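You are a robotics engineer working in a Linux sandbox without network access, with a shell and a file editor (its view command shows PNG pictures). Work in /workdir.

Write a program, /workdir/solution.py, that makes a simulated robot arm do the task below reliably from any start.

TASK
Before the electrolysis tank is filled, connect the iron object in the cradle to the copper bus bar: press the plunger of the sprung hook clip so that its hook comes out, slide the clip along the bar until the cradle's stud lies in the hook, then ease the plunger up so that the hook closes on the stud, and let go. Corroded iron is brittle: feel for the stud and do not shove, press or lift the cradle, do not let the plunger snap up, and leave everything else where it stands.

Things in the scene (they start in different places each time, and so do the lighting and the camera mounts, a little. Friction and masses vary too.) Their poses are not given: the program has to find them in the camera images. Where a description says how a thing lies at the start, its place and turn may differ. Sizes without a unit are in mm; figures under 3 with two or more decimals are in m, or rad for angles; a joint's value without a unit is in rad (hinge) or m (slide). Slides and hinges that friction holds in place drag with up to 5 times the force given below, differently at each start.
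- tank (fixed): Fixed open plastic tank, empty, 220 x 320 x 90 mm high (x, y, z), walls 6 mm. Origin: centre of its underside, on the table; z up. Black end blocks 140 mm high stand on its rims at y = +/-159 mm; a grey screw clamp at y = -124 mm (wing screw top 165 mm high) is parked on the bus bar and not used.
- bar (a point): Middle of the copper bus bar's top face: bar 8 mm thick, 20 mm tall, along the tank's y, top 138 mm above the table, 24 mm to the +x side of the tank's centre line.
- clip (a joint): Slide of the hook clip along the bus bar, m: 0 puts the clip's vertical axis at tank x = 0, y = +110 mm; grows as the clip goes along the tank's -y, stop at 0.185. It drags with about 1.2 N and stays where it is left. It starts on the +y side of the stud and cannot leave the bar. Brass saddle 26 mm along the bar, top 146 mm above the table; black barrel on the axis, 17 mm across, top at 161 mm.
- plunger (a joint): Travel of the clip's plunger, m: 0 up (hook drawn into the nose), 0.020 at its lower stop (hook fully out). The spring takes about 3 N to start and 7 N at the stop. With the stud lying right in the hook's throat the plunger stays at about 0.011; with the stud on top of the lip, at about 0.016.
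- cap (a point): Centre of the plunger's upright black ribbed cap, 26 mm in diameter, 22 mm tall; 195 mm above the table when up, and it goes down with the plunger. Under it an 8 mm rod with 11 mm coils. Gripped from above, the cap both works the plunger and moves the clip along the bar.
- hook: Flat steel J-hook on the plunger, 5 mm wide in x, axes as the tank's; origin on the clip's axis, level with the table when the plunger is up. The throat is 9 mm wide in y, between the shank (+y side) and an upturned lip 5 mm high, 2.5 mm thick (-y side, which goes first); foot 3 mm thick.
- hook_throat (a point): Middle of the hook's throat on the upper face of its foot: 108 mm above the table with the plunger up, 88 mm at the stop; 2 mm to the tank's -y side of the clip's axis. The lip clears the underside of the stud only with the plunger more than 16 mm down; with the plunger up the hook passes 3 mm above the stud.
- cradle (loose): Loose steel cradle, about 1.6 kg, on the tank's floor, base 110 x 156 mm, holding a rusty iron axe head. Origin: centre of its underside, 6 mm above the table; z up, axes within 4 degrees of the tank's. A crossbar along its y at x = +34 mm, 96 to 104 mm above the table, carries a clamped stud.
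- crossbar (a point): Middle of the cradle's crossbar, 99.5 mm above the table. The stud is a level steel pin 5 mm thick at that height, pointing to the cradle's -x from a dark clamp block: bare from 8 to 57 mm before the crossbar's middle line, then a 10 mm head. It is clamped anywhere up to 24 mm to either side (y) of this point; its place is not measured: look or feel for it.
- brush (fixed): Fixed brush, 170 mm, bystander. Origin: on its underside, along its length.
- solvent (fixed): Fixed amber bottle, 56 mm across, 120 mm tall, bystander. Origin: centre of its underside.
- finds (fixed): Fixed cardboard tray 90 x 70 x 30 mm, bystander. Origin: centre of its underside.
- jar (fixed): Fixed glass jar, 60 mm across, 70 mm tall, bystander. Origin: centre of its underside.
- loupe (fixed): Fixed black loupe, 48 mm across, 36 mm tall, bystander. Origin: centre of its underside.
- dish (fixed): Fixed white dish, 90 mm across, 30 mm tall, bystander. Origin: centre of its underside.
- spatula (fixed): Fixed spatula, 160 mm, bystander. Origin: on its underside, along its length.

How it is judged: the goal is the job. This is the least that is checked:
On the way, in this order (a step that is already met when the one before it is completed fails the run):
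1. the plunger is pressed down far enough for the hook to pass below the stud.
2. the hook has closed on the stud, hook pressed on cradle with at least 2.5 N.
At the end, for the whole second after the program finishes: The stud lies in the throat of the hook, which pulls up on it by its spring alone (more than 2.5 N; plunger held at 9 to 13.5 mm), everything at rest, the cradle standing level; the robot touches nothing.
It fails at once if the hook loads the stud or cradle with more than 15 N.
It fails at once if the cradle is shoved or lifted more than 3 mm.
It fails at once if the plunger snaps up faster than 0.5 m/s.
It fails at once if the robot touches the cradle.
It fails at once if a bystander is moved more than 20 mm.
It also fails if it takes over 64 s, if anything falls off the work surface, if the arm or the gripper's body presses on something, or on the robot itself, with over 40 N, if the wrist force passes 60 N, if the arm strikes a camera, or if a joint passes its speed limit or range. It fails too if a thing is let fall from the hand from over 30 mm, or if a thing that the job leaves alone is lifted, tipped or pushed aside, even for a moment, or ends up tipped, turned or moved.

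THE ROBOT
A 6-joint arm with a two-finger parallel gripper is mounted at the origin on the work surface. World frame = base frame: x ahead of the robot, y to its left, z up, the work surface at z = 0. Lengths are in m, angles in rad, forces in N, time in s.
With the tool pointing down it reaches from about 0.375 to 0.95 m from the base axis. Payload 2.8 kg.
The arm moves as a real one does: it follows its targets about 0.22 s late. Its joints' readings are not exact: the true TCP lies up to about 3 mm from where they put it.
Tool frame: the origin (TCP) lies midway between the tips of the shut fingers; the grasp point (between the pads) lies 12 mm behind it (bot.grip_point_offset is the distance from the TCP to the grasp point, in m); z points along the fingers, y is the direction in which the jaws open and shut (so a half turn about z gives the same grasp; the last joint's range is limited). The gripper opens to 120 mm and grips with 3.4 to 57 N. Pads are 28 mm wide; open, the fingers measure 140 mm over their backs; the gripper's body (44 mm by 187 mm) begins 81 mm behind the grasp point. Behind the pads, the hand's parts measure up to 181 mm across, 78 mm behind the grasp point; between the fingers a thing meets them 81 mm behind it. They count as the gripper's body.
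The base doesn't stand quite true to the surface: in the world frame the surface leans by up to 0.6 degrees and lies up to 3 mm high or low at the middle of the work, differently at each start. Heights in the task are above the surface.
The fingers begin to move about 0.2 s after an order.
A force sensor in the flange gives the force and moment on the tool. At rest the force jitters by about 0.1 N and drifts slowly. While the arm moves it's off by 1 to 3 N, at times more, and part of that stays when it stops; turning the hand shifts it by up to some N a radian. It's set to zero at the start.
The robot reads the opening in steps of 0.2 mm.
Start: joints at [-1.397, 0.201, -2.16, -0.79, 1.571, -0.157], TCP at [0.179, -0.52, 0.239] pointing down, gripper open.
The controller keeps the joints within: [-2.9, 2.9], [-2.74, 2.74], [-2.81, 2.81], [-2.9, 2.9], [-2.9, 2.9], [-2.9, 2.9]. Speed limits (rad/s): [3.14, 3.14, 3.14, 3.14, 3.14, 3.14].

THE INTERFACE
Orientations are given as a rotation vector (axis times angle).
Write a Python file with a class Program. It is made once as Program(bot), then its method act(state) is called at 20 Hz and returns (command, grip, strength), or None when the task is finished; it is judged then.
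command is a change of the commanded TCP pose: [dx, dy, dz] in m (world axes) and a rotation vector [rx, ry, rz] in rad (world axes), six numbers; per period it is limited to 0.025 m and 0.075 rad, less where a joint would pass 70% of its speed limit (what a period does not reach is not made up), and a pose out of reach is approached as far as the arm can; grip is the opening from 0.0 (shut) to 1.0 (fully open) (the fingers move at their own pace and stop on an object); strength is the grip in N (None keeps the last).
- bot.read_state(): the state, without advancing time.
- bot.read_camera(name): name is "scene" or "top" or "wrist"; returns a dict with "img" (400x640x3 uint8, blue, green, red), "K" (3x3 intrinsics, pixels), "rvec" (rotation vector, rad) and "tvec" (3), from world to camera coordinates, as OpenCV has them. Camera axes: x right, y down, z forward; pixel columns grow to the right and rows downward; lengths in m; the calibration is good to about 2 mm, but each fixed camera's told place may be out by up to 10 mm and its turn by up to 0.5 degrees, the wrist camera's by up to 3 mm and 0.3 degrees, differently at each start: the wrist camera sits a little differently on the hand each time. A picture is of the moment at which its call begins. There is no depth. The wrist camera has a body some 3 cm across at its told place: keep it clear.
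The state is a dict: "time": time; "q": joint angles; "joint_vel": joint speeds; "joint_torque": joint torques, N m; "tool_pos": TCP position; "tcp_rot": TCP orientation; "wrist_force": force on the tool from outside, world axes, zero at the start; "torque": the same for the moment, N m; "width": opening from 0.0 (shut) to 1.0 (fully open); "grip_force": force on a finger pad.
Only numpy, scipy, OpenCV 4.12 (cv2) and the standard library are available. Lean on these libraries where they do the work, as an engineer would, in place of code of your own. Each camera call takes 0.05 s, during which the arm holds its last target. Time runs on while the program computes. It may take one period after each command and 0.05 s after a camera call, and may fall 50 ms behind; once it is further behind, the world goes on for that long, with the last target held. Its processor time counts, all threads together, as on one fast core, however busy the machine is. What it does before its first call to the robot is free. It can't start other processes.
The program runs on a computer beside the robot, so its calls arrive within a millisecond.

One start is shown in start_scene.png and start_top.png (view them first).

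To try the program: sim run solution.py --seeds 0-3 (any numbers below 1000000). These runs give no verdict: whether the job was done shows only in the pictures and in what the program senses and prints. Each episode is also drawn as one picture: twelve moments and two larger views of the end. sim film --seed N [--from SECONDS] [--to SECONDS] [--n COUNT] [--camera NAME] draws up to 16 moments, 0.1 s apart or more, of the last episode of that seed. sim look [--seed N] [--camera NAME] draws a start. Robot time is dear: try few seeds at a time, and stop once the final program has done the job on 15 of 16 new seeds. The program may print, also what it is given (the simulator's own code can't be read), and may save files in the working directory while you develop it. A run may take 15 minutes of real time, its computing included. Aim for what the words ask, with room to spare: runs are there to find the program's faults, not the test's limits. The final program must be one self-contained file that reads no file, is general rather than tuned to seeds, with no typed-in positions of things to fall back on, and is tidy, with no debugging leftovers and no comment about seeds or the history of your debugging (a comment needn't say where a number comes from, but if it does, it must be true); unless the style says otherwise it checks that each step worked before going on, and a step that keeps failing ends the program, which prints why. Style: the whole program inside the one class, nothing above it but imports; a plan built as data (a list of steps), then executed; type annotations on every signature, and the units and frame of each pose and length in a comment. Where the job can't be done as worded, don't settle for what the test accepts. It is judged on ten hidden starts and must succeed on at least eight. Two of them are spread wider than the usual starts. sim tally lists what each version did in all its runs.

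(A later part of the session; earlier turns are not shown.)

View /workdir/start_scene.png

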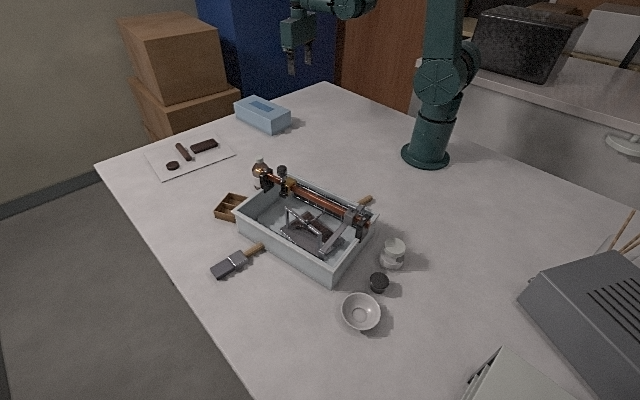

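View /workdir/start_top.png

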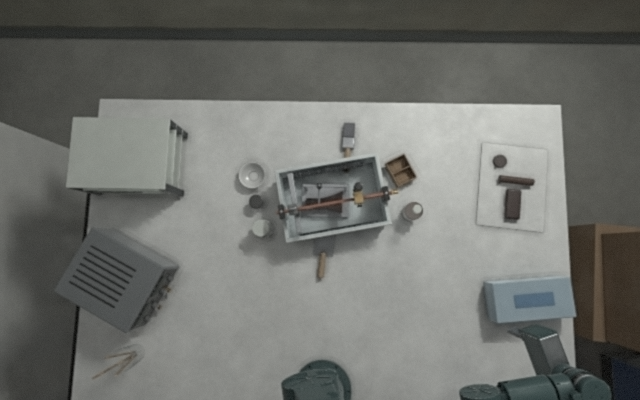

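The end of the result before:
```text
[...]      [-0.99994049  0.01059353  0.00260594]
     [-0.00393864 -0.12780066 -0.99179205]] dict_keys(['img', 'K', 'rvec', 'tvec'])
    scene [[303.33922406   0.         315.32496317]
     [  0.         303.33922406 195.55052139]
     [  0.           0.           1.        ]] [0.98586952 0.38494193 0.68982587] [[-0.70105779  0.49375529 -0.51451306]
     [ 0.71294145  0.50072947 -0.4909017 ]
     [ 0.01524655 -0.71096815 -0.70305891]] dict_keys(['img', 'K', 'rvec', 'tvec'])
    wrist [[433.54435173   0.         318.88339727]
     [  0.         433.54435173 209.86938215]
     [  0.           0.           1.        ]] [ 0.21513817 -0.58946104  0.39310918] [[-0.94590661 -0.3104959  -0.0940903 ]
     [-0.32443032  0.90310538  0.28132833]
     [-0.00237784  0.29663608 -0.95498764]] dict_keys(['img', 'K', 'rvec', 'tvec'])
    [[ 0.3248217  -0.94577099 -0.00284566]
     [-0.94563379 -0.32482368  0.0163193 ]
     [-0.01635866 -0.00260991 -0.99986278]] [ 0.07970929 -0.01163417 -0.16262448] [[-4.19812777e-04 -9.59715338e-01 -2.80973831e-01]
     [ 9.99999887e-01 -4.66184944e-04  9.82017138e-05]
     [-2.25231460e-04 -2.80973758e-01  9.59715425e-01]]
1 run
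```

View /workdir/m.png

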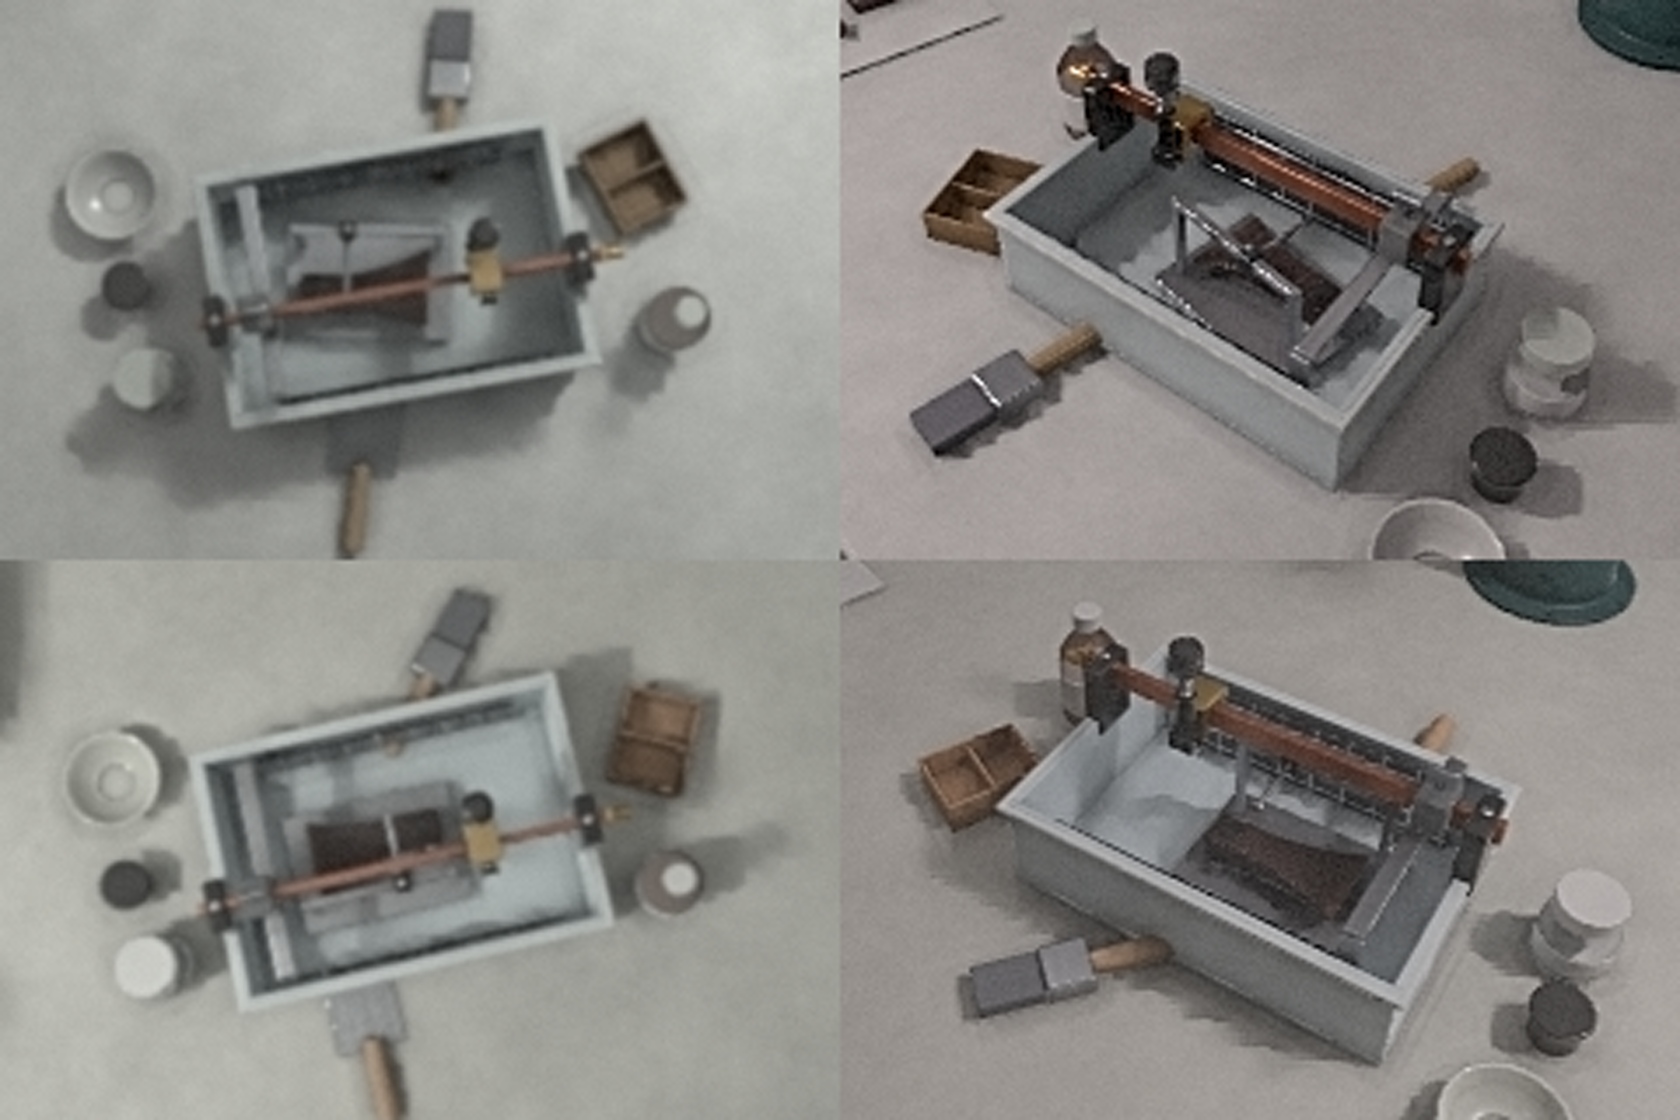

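```bash
cd /workdir; for s in $(seq 6 35); do sim look --seed $s --camera top >/dev/null; done; ls pics | wc -l; python3 -c "
import cv2,numpy as np
ids=list(range(1,7))+list(range(9,39))
ims=[cv2.resize(cv2.imread(f'pics/look_{i}.png')[110:300,210:430],None,fx=2,fy=2,interpolation=cv2.INTER_CUBIC) for i in ids]
for k,i in enumerate(ims): cv2.putText(i,str(k),(5,25),0,0.8,(0,0,255),2)
cv2.imwrite('m.png',np.vstack([np.hstack(ims[i:i+4]) for i in range(0,20,4)]))
cv2.imwrite('m2.png',np.vstack([np.hstack(ims[i:i+4]) for i in range(20,36,4)]))"
```

View /workdir/m.png

View /workdir/m2.png

```text
38
```

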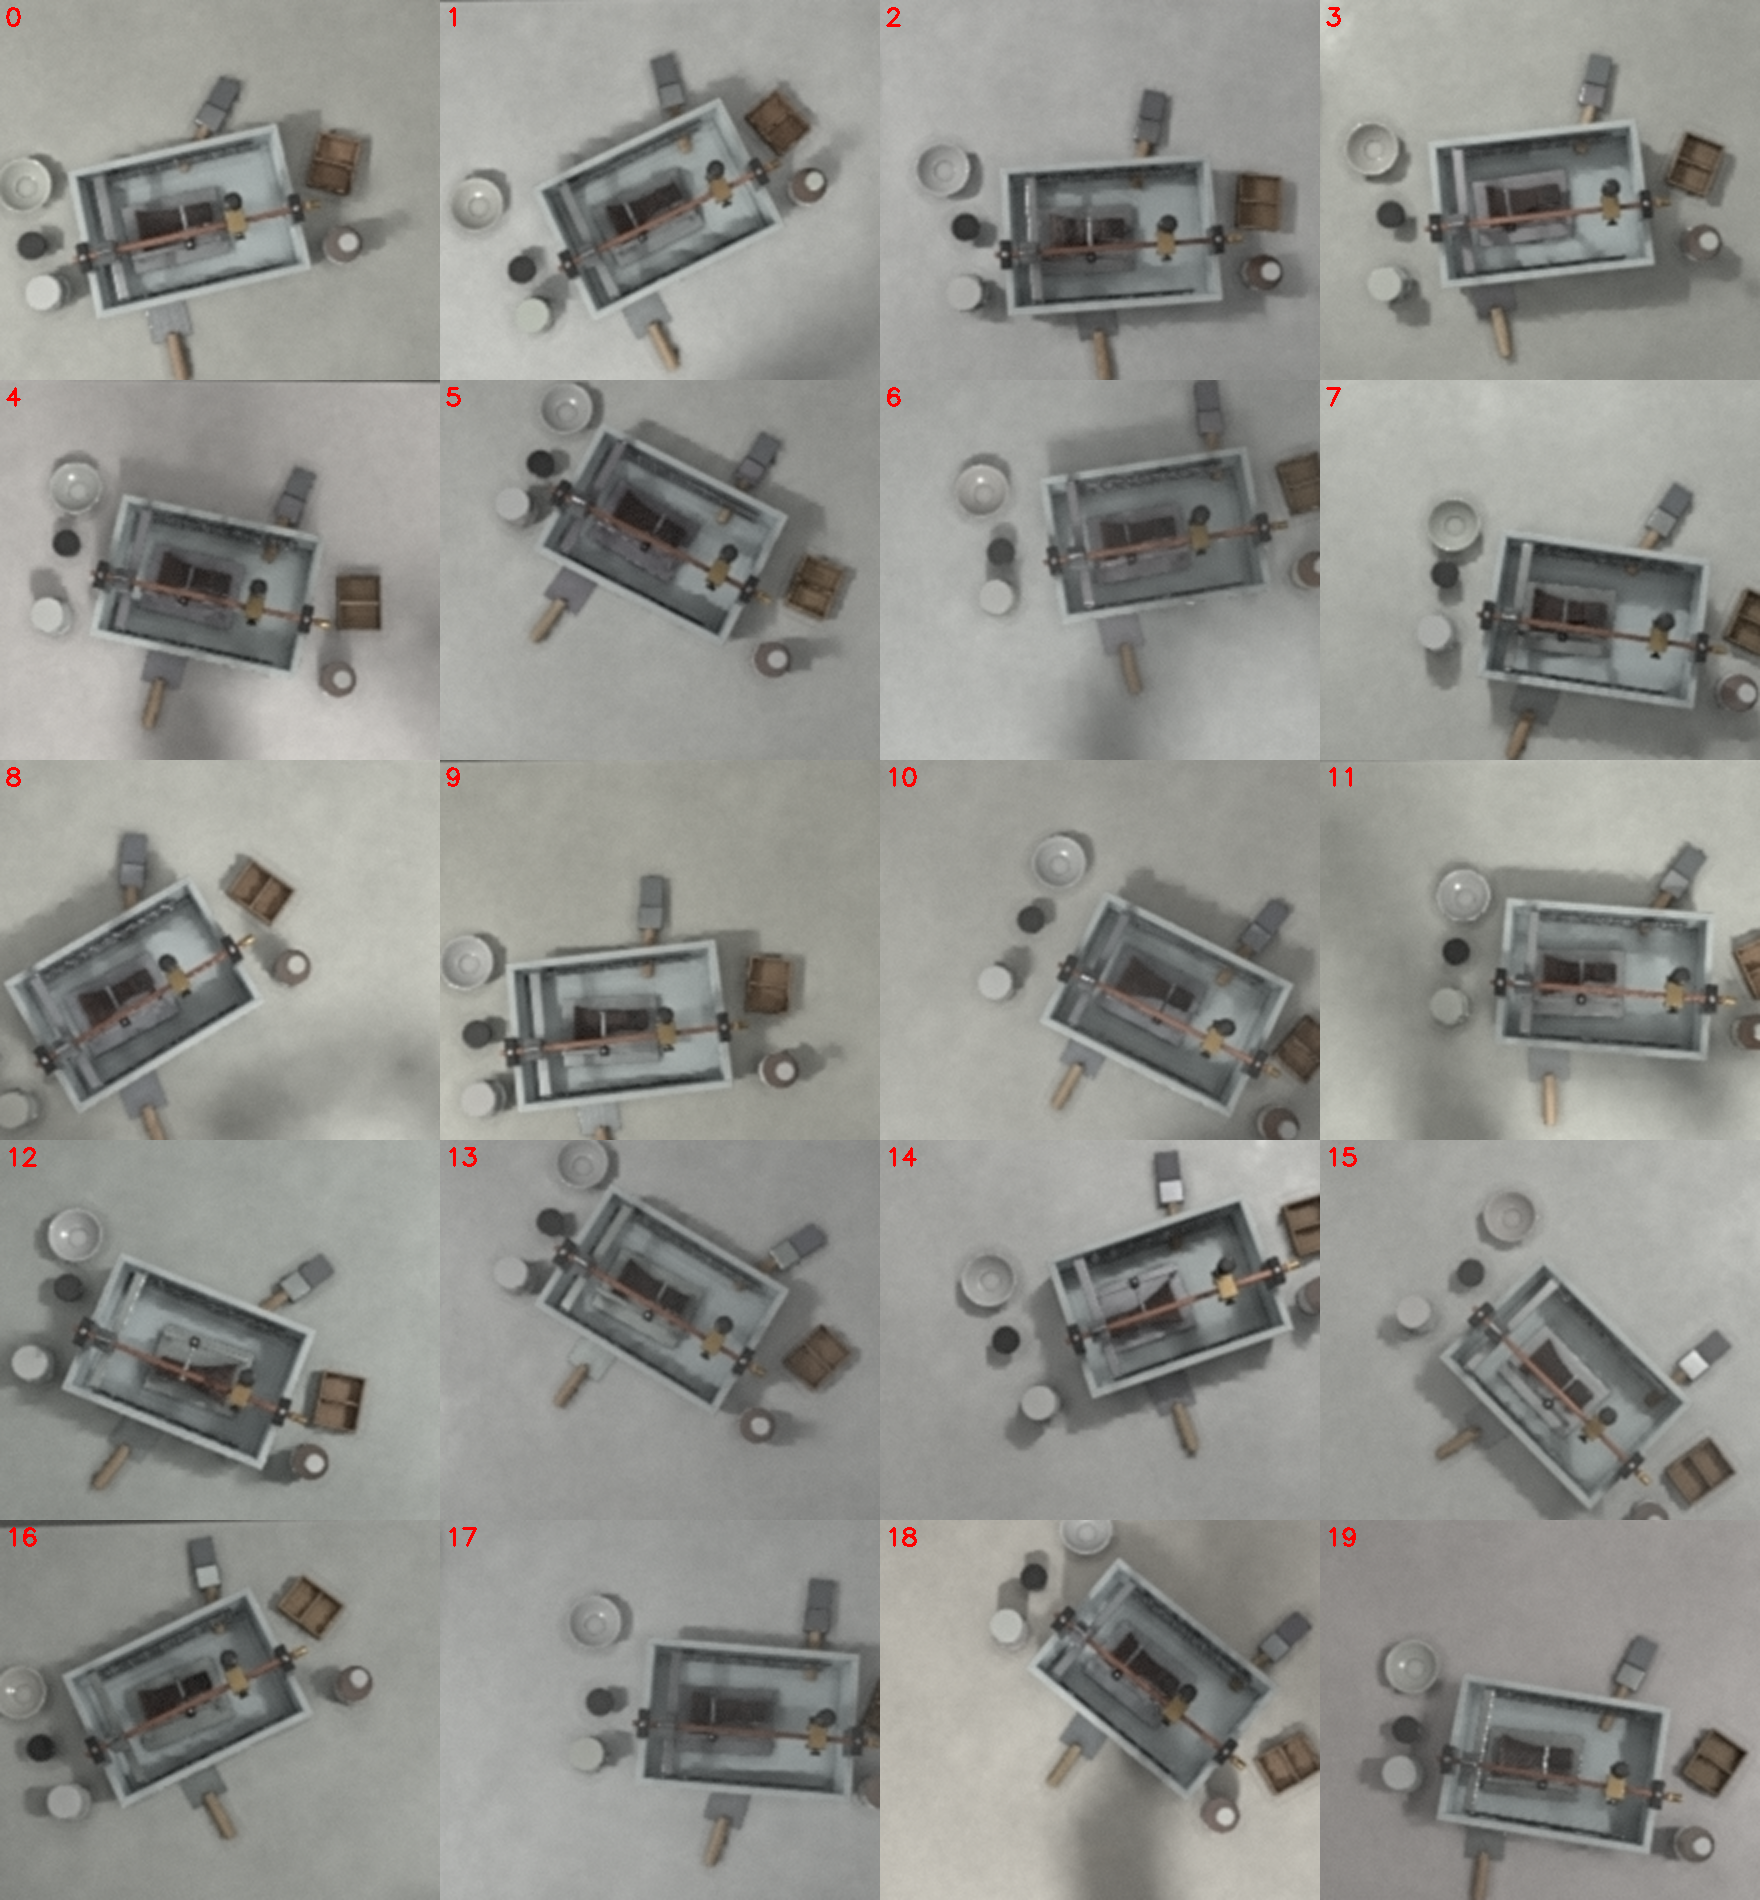

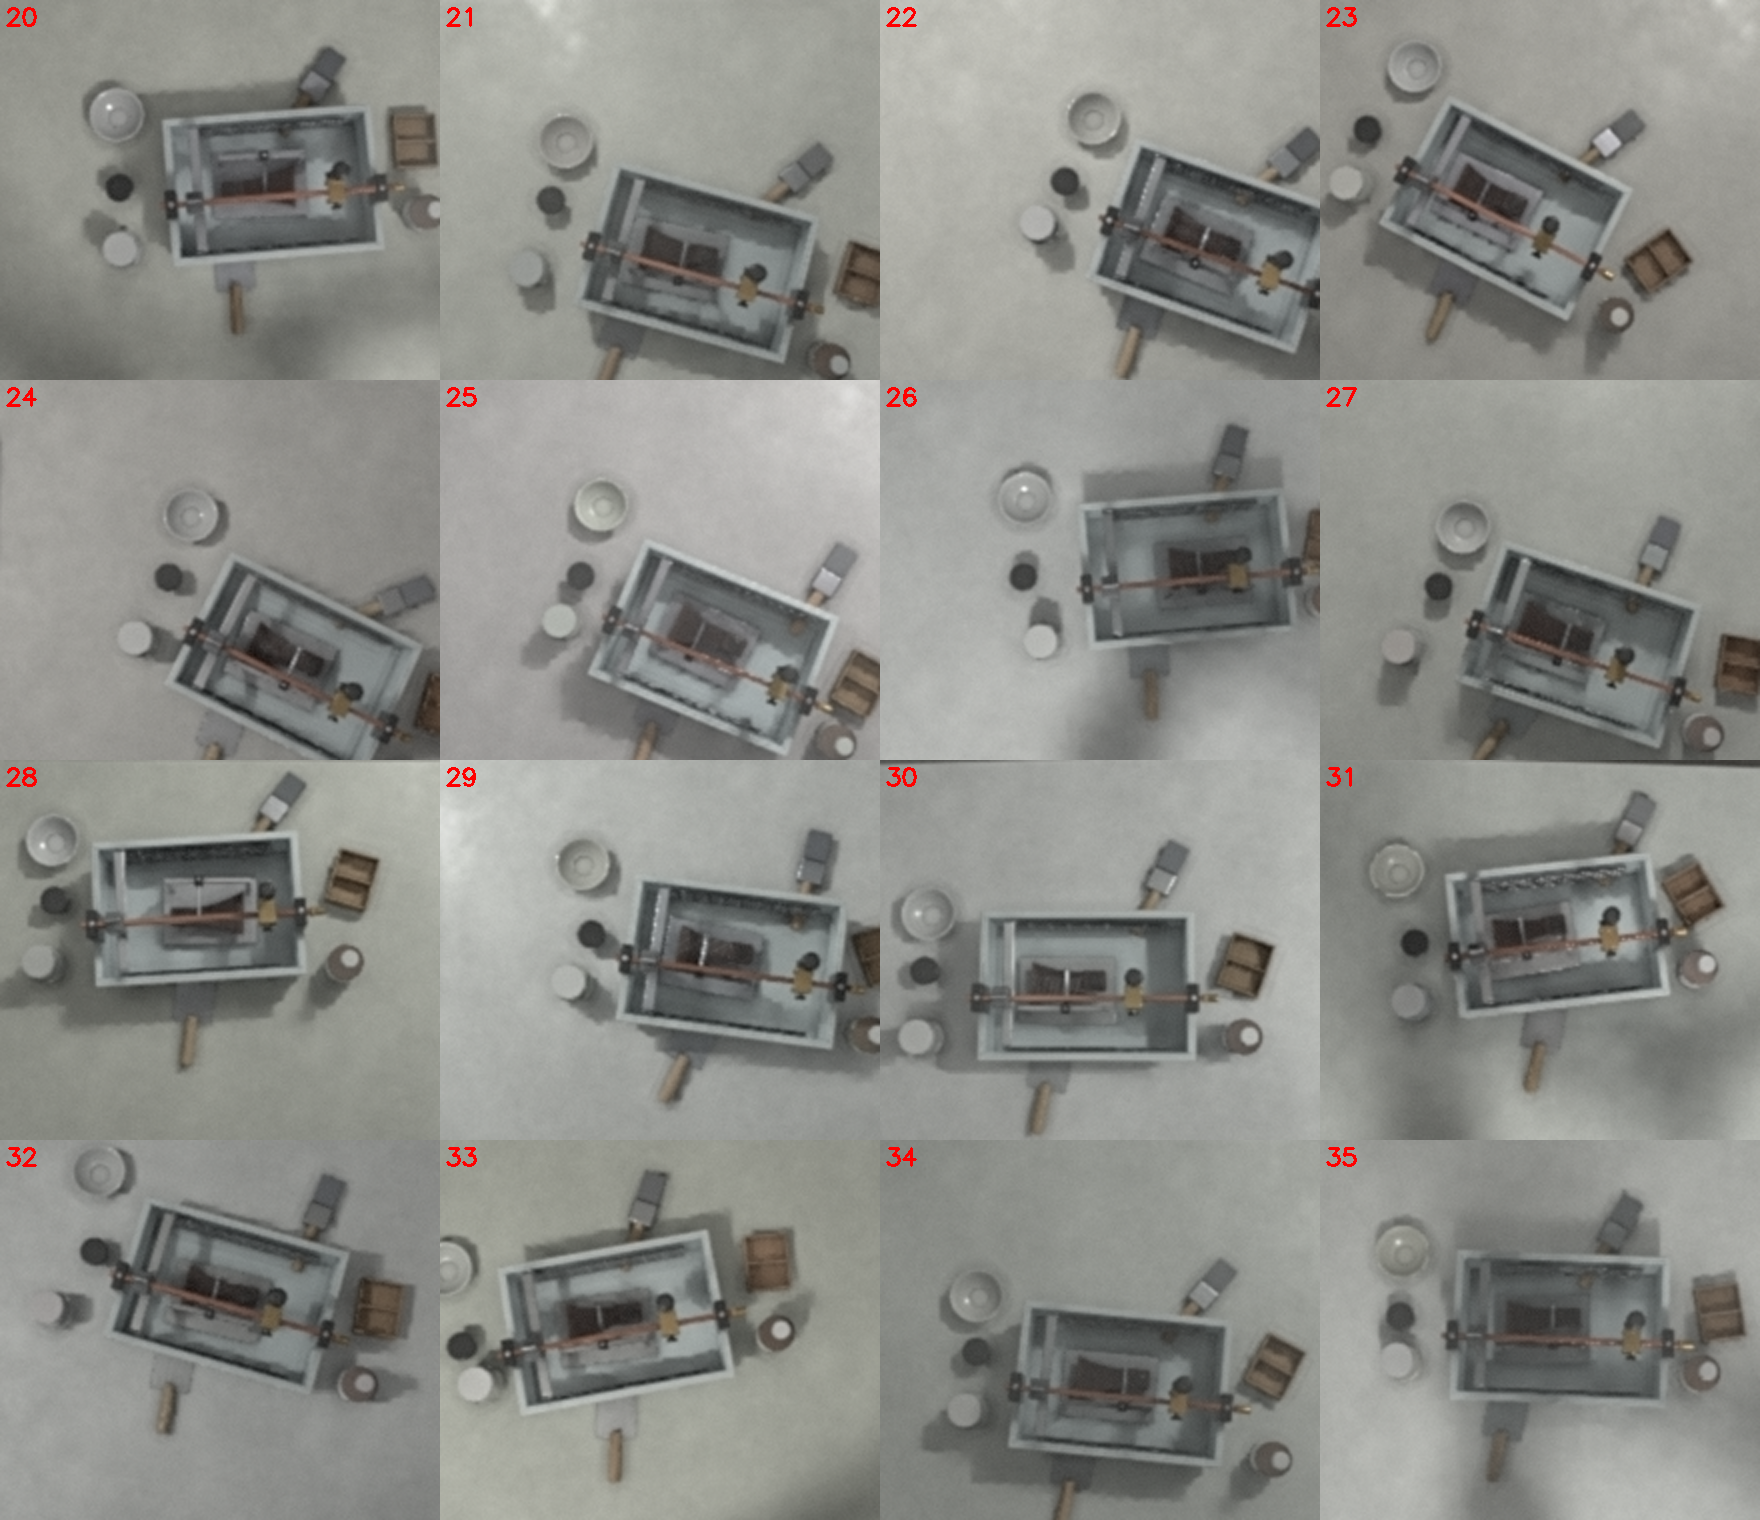

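```bash
cd /workdir; cat > coarse.py <<'E'
import numpy as np, cv2, pickle, time
def project(cam,P):
    R=cv2.Rodrigues(np.asarray(cam['rvec'],float))[0]
    q=(P@R.T+np.ravel(cam['tvec']))@cam['K'].T
    return q[...,:2]/q[...,2:]
def sample(cam,img,P):
    uv=project(cam,P).astype(np.float32)
    return cv2.remap(img,uv[...,0],uv[...,1],cv2.INTER_LINEAR,borderMode=cv2.BORDER_REPLICATE)
def find_tank(cam):
    step=0.004
    xs=np.arange(0.15,1.05,step); ys=np.arange(-0.55,0.55,step)
    X,Y=np.meshgrid(xs,ys)
    img=cam['img'].astype(np.float32)+8
    def plane(z): return sample(cam,img,np.dstack([X,Y,np.full_like(X,z)]))
    top=plane(0.138); rim=np.log(plane(0.09).mean(2))
    red=np.clip(np.log(top[...,2]/top[...,1]),0,0.3)
    dark=-np.log(top.mean(2))
    u,v=np.meshgrid(*[np.arange(-52,53)*step]*2)
    def box(x,y,cx,cy,hx,hy): return (np.clip((hx-abs(x-cx))/step+.5,0,1)*np.clip((hy-abs(y-cy))/step+.5,0,1)).astype(np.float32)
    def ridge(a,b): 
        b=b-a
        return a/a.sum()-b/b.sum()
    res=[]
    for yaw in np.radians(np.arange(0,360,3)):
        x=u*np.cos(yaw)+v*np.sin(yaw); y=-u*np.sin(yaw)+v*np.cos(yaw)
        kb=ridge(box(x,y,.024,0,.005,.15),box(x,y,.024,0,.016,.15))
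        ke=ridge(box(x,abs(y),.024,.159,.014,.008),box(x,abs(y),.024,.159,.026,.018))
        inner=box(x,y,0,0,.104,.154)
        kr=ridge(box(x,y,0,0,.114,.164)-inner,box(x,y,0,0,.114,.164)-box(x,y,0,0,.094,.144))
        parts=[5*cv2.matchTemplate(red,kb,cv2.TM_CCORR),cv2.matchTemplate(dark,ke,cv2.TM_CCORR),cv2.matchTemplate(rim,kr,cv2.TM_CCORR)]
        s=np.cbrt(np.prod(np.maximum(parts,0),axis=0))
        _,m,_,(i,j)=cv2.minMaxLoc(s)
        res.append((m,xs[i+52],ys[j+52],yaw,[round(float(p[j,i]),2) for p in parts]))
    b=max(res,key=lambda r:r[0])
    sec=max(r[0] for r in res if np.cos(r[3]-b[3])<0.9)
    return b,sec
if __name__=='__main__':
    cam=pickle.load(open('d/e0.pkl','rb'))['top']
    for k,f in enumerate([f'pics/look_{i}.png' for i in list(range(1,7))+list(range(9,39))]+['start_top.png']):
        cam['img']=cv2.imread(f); t=time.process_time()
        b,sec=find_tank(cam); print(k,np.round(b[:3],3),round(np.degrees(b[3])),b[4],round(sec,2),round(time.process_time()-t,2))
E
python3 coarse.py
```

```text
0 [0.332 0.55  0.05 ] 192 [0.31, 0.29, 0.41] 0.15 0.88
1 [0.307 0.57  0.006] 204 [0.31, 0.28, 0.33] 0.14 0.91
2 [ 0.315  0.53  -0.014] 183 [0.29, 0.3, 0.36] 0.14 0.9
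3 [0.321 0.578 0.002] 186 [0.28, 0.32, 0.38] 0.12 0.86
4 [0.287 0.574 0.026] 168 [0.3, 0.27, 0.29] 0.14 0.81
5 [0.313 0.654 0.002] 153 [0.25, 0.32, 0.38] 0.16 0.82
6 [ 0.278  0.65  -0.082] 189 [0.27, 0.26, 0.31] 0.15 0.81
7 [ 0.337  0.522 -0.078] 171 [0.26, 0.34, 0.44] 0.17 0.81
8 [0.351 0.534 0.134] 210 [0.33, 0.3, 0.44] 0.18 0.64
9 [0.289 0.482 0.066] 186 [0.28, 0.26, 0.34] 0.12 0.7
10 [ 0.252  0.514 -0.098] 153 [0.34, 0.18, 0.26] 0.13 0.98
11 [ 0.271  0.554 -0.098] 174 [0.33, 0.25, 0.24] 0.16 0.84
12 [0.304 0.55  0.05 ] 156 [0.32, 0.24, 0.37] 0.15 0.94
13 [ 0.274  0.646 -0.002] 147 [0.32, 0.21, 0.3] 0.12 1.26
14 [ 0.348  0.65  -0.102] 198 [0.29, 0.32, 0.46] 0.15 1.18
15 [ 0.269  0.518 -0.038] 135 [0.29, 0.23, 0.29] 0.12 1.22
16 [0.279 0.622 0.054] 204 [0.32, 0.24, 0.28] 0.13 1.18
17 [ 0.258  0.582 -0.134] 174 [0.23, 0.22, 0.35] 0.15 1.2
18 [ 0.306  0.646 -0.078] 141 [0.29, 0.3, 0.33] 0.14 1.26
19 [ 0.276  0.514 -0.018] 171 [0.31, 0.21, 0.33] 0.14 1.22
20 [ 0.299  0.606 -0.082] 183 [0.35, 0.25, 0.3] 0.14 1.22
21 [ 0.308  0.49  -0.054] 165 [0.29, 0.29, 0.36] 0.14 1.23
22 [ 0.343  0.514 -0.17 ] 159 [0.3, 0.3, 0.45] 0.17 1.25
23 [0.312 0.57  0.054] 153 [0.34, 0.28, 0.32] 0.15 1.22
24 [ 0.315  0.45  -0.11 ] 153 [0.38, 0.22, 0.37] 0.18 1.21
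25 [ 0.24   0.482 -0.074] 156 [0.28, 0.21, 0.23] 0.13 1.24
26 [ 0.238  0.598 -0.13 ] 183 [0.27, 0.2, 0.26] 0.15 1.19
27 [ 0.295  0.482 -0.058] 162 [0.34, 0.29, 0.26] 0.14 1.1
28 [ 0.245  0.666 -0.006] 183 [0.3, 0.18, 0.27] 0.1 0.94
29 [ 0.332  0.578 -0.11 ] 171 [0.29, 0.32, 0.4] 0.18 0.94
30 [0.312 0.542 0.026] 180 [0.29, 0.26, 0.41] 0.16 0.89
31 [ 0.284  0.622 -0.022] 186 [0.34, 0.24, 0.28] 0.08 0.96
32 [ 0.33  0.65 -0.01] 162 [0.3, 0.31, 0.39] 0.14 1.02
33 [0.348 0.61  0.074] 189 [0.31, 0.31, 0.44] 0.19 0.96
34 [ 0.23   0.514 -0.03 ] 174 [0.26, 0.17, 0.26] 0.11 0.99
35 [ 0.296  0.598 -0.026] 177 [0.31, 0.27, 0.31] 0.17 1.07
36 [ 0.321  0.622 -0.034] 189 [0.32, 0.24, 0.42] 0.11 0.99
```

```bash
cd /workdir; { sed '/^if __name__/,$d' coarse.py; cat <<'E'
from scipy.spatial.transform import Rotation as R
class Program:
    def __init__(s,bot):
        s.bot=bot; s.log=[]; s.pics={}; s.g=s.run(); s.st=bot.read_state()
    def act(s,st):
        s.st=st; s.log.append((st,getattr(s,'p',None)))
        return next(s.g,None)
    def move(s,p,r,v=0.35):
        p0,r0=s.p,s.r; dr=(r*r0.inv()).as_rotvec()
        n=int(max(np.linalg.norm(p-p0)/v,np.linalg.norm(dr)/0.9,0.4)*1.57/0.05)
        for i in range(1,n+1):
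            a=(1-np.cos(np.pi*i/n))/2
            pn=p0+a*(p-p0); rn=R.from_rotvec(a*dr)*r0
            c=np.r_[pn-s.p,(rn*s.r.inv()).as_rotvec()]; s.p,s.r=pn,rn
            yield c,1.0,None
    def wait(s,t):
        for i in range(int(t/0.05)): yield np.zeros(6),1.0,None
    def run(s):
        top=s.bot.read_camera('top'); s.pics['top']=top
        b,sec=find_tank(top); print(b,sec)
        yield from s.wait(0.1)
        s.p=s.st['tool_pos'].copy(); s.r=R.from_rotvec(s.st['tcp_rot']); print(s.p,s.st['tcp_rot'])
        T=R.from_rotvec([0,0,b[3]]); o=np.array([b[1],b[2],0]); r=T*R.from_rotvec([0,np.pi,0])
        yield from s.move(s.p+[0.03,0,0.07],s.r)
        for k,t in enumerate([(0,0.012,0.30),(0,0.09,0.24),(0,0,0.24)]):
            yield from s.move(o+T.apply(t),r); yield from s.wait(0.7)
            print(s.st['time'],s.st['tool_pos']-s.p,(R.from_rotvec(s.st['tcp_rot'])*r.inv()).as_rotvec(),s.st['wrist_force'],s.st['q'])
            s.pics[k]=s.bot.read_camera('wrist'); s.pics[k]['st']=s.st
        pickle.dump((b,s.pics,s.log),open('d/v_%d_%d.pkl'%(b[1]*1000,np.degrees(b[3])+.5),'wb'))
E
} > e1.py; sim run e1.py --seeds 0;sim run e1.py --seeds 14-15; sim run e1.py --seeds 26; ls d
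```

```text
seed 0: ran (8.65 s, 0.4 s of it while the program computed)
  peaks (forces smoothed over 0.04 s; joint_speed as a share of its limit): {'wrist_N': 1.79, 'joint_speed': 0.25}
  printed:
    (0.3316256105899811, np.float64(0.5500000000000004), np.float64(0.05000000000000049), np.float64(3.351032163829113), [0.31, 0.29, 0.41]) 0.15064853429794312
    [ 0.17785456 -0.5155031   0.23215547] [-2.54792622  1.81898233  0.01732763]
    4.7 [ 0.00068557 -0.004793    0.0063177 ] [ 0.00084741 -0.01540424 -0.00027382] [-11.36301075  -6.85152639  -0.10918521] [-0.09682304  0.08707407 -2.07047451 -0.60200276  1.57312674 -0.30597095]
    6.0 [ 0.00102032 -0.00442396  0.0068146 ] [ 0.00053803 -0.01632877  0.00049236] [-10.28104176  -6.0376936    0.42001715] [-0.22768747  0.22609436 -2.10700465 -0.77808763  1.57501    -0.43758609]
    7.3 [ 0.00086717 -0.0049084   0.00630071] [ 0.00120491 -0.01548598 -0.00044116] [-10.68749389  -6.78285882  -0.16694478] [-0.0760236   0.18915506 -2.15758474 -0.79129375  1.57317044 -0.28500371]
seed 0 drawn, picture: /workdir/pics/film_2_0.png
1 run
seed 14: ran (8.35 s, 0.2 s of it while the program computed)
  peaks (forces smoothed over 0.04 s; joint_speed as a share of its limit): {'wrist_N': 2.2, 'joint_speed': 0.2}
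  printed:
    (0.350349098443985, np.float64(0.6260000000000004), np.float64(-0.09399999999999964), np.float64(3.5081117965086026), [0.29, 0.32, 0.47]) 0.15268224477767944
    [ 0.17780659 -0.5152612   0.23180127] [-2.54746279  1.81857085  0.01832937]
    4.4 [ 0.00075334 -0.00507262  0.00672084] [ 0.00336418 -0.01609294 -0.0003059 ] [0.65539406 0.02601334 0.6444166 ] [-0.31108973  0.27642397 -1.83330989 -0.55322981  1.57892255 -0.67724489]
    5.7 [ 0.0008724  -0.00458921  0.00700228] [ 0.00336804 -0.0162675   0.00039028] [ 1.00867857  0.16020807 -0.12925383] [-0.40002476  0.44747181 -1.77431762 -0.66466321  1.58023607 -0.76686967]
    7.0 [ 0.00100076 -0.00508867  0.00668864] [ 0.0040728  -0.0163496  -0.00032744] [0.90162654 0.02033421 0.46142704] [-0.29631172  0.3520606  -1.92557499 -0.72128889  1.57946297 -0.66244079]
seed 15: ran (8.17 s, 0.28 s of it while the program computed)
  peaks (forces smoothed over 0.04 s; joint_speed as a share of its limit): {'wrist_N': 2.1, 'joint_speed': 0.25}
  printed:
    (0.29677319526672363, np.float64(0.5020000000000003), np.float64(-0.009999999999999565), np.float64(2.356194490192345), [0.28, 0.29, 0.32]) 0.10258891433477402
    [ 0.1779394  -0.51584743  0.23455112] [-2.55049133  1.82071232  0.01242576]
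    4.225 [ 0.00053483 -0.00441651  0.00389284] [-0.00897234 -0.00626788 -0.0003226 ] [-1.94405025  0.15971742 -0.01180015] [-0.21791807 -0.04885838 -2.21312881 -0.6015325   1.56339007  0.56777285]
    5.525 [ 0.00099507 -0.00446593  0.00435221] [-0.01055103 -0.00678078  0.00026809] [-1.25631125  0.40176471  0.70891356] [-0.36632628 -0.04669177 -2.42393751 -0.81656071  1.56337563  0.41876627]
    6.825 [ 0.00070341 -0.00431379  0.00404722] [-0.00815588 -0.00732965 -0.000308  ] [-1.7180795   0.08818066  0.64786058] [-0.19760316  0.08858249 -2.28416561 -0.81073907  1.56423684  0.58807419]
seed 14 drawn, picture: /workdir/pics/film_4_14.png
seed 15 drawn, picture: /workdir/pics/film_4_15.png
2 run
seed 26: ran (7.97 s, 0.22 s of it while the program computed)
  peaks (forces smoothed over 0.04 s; joint_speed as a share of its limit): {'wrist_N': 1.77, 'joint_speed': 0.22}
  printed:
    (0.2840559780597687, np.float64(0.5780000000000004), np.float64(-0.11399999999999966), np.float64(3.246312408709453), [0.29, 0.26, 0.31]) 0.1738063395023346
    [ 0.17789425 -0.51592052  0.23459154] [-2.55046512  1.82091932  0.01235943]
    4.0167 [ 0.00062304 -0.00443641  0.00390895] [-0.00067806 -0.0110495  -0.0003333 ] [-0.67137551  0.83796031 -0.25742944] [-0.36810797  0.18141331 -1.96370039 -0.58487126  1.57413804 -0.47247679]
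    5.3167 [ 0.00084103 -0.00393707  0.00416853] [-0.00056466 -0.01132214  0.00043266] [-0.1461016   0.94005799 -0.26355519] [-0.47955495  0.3354941  -1.95653555 -0.73153791  1.57552136 -0.58468303]
    6.6167 [ 0.00083247 -0.00452539  0.0039267 ] [-0.00022221 -0.01125681 -0.00034974] [ 0.03763112  0.37658397 -0.06947932] [-0.34994014  0.27121467 -2.05140325 -0.76247303  1.57444495 -0.45429072]
seed 26 drawn, picture: /workdir/pics/film_5_26.png
1 run
e0.pkl
v_502_135.pkl
v_550_192.pkl
v_578_186.pkl
v_626_201.pkl
```

```bash
cd /workdir; python3 -c "
import cv2,numpy as np,pickle,glob
rows=[]
for f in sorted(glob.glob('d/v_*')):
    b,p,l=pickle.load(open(f,'rb'))
    rows.append(np.hstack([p[k]['img'] for k in range(3)]))
cv2.imwrite('m.png',np.vstack(rows))
b,p,l=pickle.load(open('d/v_550_192.pkl','rb'))
np.set_printoptions(precision=2,suppress=True,linewidth=150)
for st,c in l[::2]:
    if c is not None: print(round(st['time'],2),st['tool_pos']*1000,(st['tool_pos']-c)*1000,st['wrist_force'])
"; python3 -c "import matplotlib; print(matplotlib.__version__)"
```

View /workdir/m.png

```text
0.65 [ 177.85 -515.29  231.89] [-2.02  0.21 -4.95] [-0.1  -0.32  0.2 ]
0.75 [ 177.81 -515.41  232.42] [ -7.55   0.09 -17.24] [-0.22 -0.28 -0.3 ]
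0.85 [ 180.03 -516.68  240.09] [-12.83  -1.17 -27.07] [-0.02 -0.81 -0.58]
0.95 [ 185.66 -518.83  254.68] [-14.69  -3.33 -29.98] [-0.77 -1.05 -0.42]
1.05 [ 192.2  -519.07  269.75] [-13.64  -3.57 -27.71] [-0.33 -0.01 -0.32]
1.15 [ 198.71 -519.71  285.17] [ -9.15  -4.21 -16.99] [ 0.36 -0.24  0.11]
1.25 [ 203.41 -519.93  296.43] [-5.46 -6.05 -5.72] [-0.29 -0.52  0.63]
1.35 [ 206.27 -519.1   302.19] [ -5.62 -10.07   0.06] [-0.56 -0.49 -0.22]
1.45 [ 209.06 -516.61  304.99] [ -7.82 -15.6    2.89] [-0.58 -0.66 -0.36]
1.55 [ 213.52 -514.4   309.67] [-10.26 -24.49   7.62] [-0.8  -0.64  0.26]
1.65 [ 218.97 -506.43  310.74] [-13.55 -30.56   8.74] [-0.1  -0.02  0.59]
1.75 [ 225.63 -493.74  309.  ] [-17.36 -34.7    7.07] [-1.02  0.09 -0.61]
1.85 [ 234.19 -479.15  308.48] [-20.88 -39.52   6.62] [-0.84 -0.9  -0.2 ]
1.95 [ 244.48 -462.01  308.  ] [-24.14 -44.14   6.23] [-0.68 -0.3  -0.36]
2.05 [ 256.37 -442.75  307.87] [-27.1  -48.74   6.18] [-1.1  -0.64  0.35]
2.15 [ 269.75 -421.4   307.89] [-29.71 -53.09   6.31] [-3.64  0.23 -0.23]
2.25 [ 284.69 -398.11  308.08] [-31.71 -57.01   6.6 ] [-3.17 -0.73  1.15]
2.35 [ 300.71 -373.17  308.39] [-33.36 -60.48   7.02] [-3.87 -0.92 -0.43]
2.45 [ 317.78 -346.81  308.73] [-34.52 -63.4    7.48] [-4.91  0.08 -0.19]
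2.55 [ 335.59 -319.16  309.04] [-35.25 -65.55   7.91] [-5.28 -1.14  0.12]
2.65 [ 353.84 -290.51  309.18] [-35.66 -66.88   8.16] [-5.67 -1.34  0.07]
2.75 [ 372.18 -261.09  309.04] [-35.87 -67.26   8.14] [-5.91 -0.59 -0.93]
2.85 [ 390.36 -231.22  308.66] [-35.92 -66.67   7.87] [-6.57 -3.14  0.69]
2.95 [ 407.12 -200.6   308.8 ] [-36.84 -64.47   8.12] [-7.14 -2.11  1.38]
3.05 [ 422.23 -169.92  306.16] [-38.67 -61.     5.59] [-8.38 -3.65  0.05]
3.15 [ 439.77 -142.27  306.74] [-37.1  -59.03   6.27] [-8.29 -2.83 -0.18]
3.25 [ 456.24 -115.44  306.68] [-35.5  -56.07   6.3 ] [-9.04 -3.98  0.67]
3.35 [471.84 -90.03 306.64] [-33.44 -52.43   6.34] [-10.01  -5.58   0.43]
3.45 [486.36 -66.31 306.57] [-30.99 -48.11   6.35] [-10.38  -4.43   1.37]
3.55 [499.65 -44.65 306.48] [-28.18 -43.28   6.33] [-9.87 -5.71 -0.85]
3.65 [511.48 -25.17 306.36] [-25.09 -37.84   6.26] [-11.04  -5.12  -0.43]
3.75 [521.82  -8.25 306.28] [-21.65 -32.01   6.22] [-10.62  -5.56  -0.51]
3.85 [530.65   5.94 306.18] [-17.82 -25.85   6.16] [-10.65  -6.26   0.39]
3.95 [539.51  16.74 306.68] [-11.97 -19.9    6.67] [-10.87  -5.93  -0.11]
4.05 [545.74  24.65 306.34] [ -6.75 -13.61   6.34] [-10.74  -6.2   -0.04]
4.15 [549.5   29.48 306.03] [-3.   -8.78  6.03] [-10.8   -6.45   0.04]
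4.25 [551.41  31.82 306.02] [-1.08 -6.44  6.02] [-10.46  -6.98   0.36]
4.35 [552.33  32.76 306.11] [-0.17 -5.5   6.11] [-11.11  -7.17  -0.6 ]
4.45 [552.81  33.13 306.24] [ 0.31 -5.13  6.24] [-11.09  -6.8   -0.6 ]
4.55 [553.01  33.34 306.25] [ 0.51 -4.92  6.25] [-11.02  -6.82  -0.11]
4.65 [553.12  33.46 306.27] [ 0.62 -4.8   6.27] [-11.13  -6.89  -0.24]
4.8 [553.24  33.54 306.35] [ 0.46 -3.42  7.37] [-11.18  -6.92  -0.32]
4.9 [553.66  33.51 306.27] [-1.21  6.42 15.06] [-11.36  -6.91  -0.12]
5.0 [556.22  31.83 305.08] [-2.29 21.84 27.31] [-11.49  -5.48   0.26]
5.1 [560.75  20.91 299.4 ] [-1.95 30.67 37.16] [-11.81  -5.45   0.76]
5.2 [562.6    5.09 285.  ] [-3.73 31.95 36.22] [-10.99  -6.93  -0.97]
5.3 [566.29 -12.12 271.47] [-2.14 24.62 30.45] [-9.82 -6.58 -0.49]
5.4 [568.77 -26.72 259.45] [ 0.06 11.31 19.45] [-11.14  -6.36  -1.35]
5.5 [569.55 -35.65 251.93] [ 0.84  2.38 11.93] [-11.23  -7.13  -0.49]
5.6 [570.02 -39.54 249.13] [ 1.31 -1.51  9.13] [-11.2   -6.32   0.28]
5.7 [570.14 -41.18 248.11] [ 1.43 -3.14  8.11] [-10.97  -6.43   0.13]
5.8 [570.01 -41.91 247.5 ] [ 1.29 -3.87  7.5 ] [-10.76  -6.08   0.14]
5.9 [569.84 -42.28 247.05] [ 1.13 -4.25  7.05] [-10.64  -6.29   0.39]
6.0 [569.73 -42.46 246.81] [ 1.02 -4.42  6.81] [-10.28  -6.04   0.42]
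6.15 [569.61 -42.59 246.55] [  2.15 -10.46   6.55] [-10.4   -6.05   0.06]
6.25 [569.03 -42.44 246.  ] [  5.   -26.41   6.  ] [-10.7   -6.85   0.43]
6.35 [566.86 -35.22 243.45] [  7.51 -41.2    3.45] [-10.57  -7.72   0.94]
6.45 [563.22 -18.99 242.24] [  8.55 -46.98   2.24] [-10.91  -6.89  -0.49]
6.55 [560.21   1.13 244.03] [  8.95 -42.97   4.03] [-11.84  -7.66   0.1 ]
6.65 [556.12  20.14 244.03] [  6.12 -29.86   4.03] [-9.99 -6.69 -0.24]
6.75 [553.2   33.87 244.55] [  3.2  -16.13   4.55] [-11.03  -6.28   0.29]
6.85 [551.96  40.7  245.44] [ 1.96 -9.3   5.44] [-10.28  -6.53   0.19]
6.95 [551.37  43.52 245.85] [ 1.37 -6.48  5.85] [-11.06  -6.72   0.53]
7.05 [551.06  44.43 246.05] [ 1.06 -5.57  6.05] [-10.88  -7.21   0.02]
7.15 [550.93  44.86 246.18] [ 0.93 -5.14  6.18] [-11.06  -6.78   0.04]
7.25 [550.88  45.04 246.23] [ 0.88 -4.96  6.23] [-10.85  -6.74  -0.33]
Traceback (most recent call last):
  File "<string>", line 1, in <module>
    import matplotlib; print(matplotlib.__version__)
    ^^^^^^^^^^^^^^^^^
ModuleNotFoundError: No module named 'matplotlib'
```

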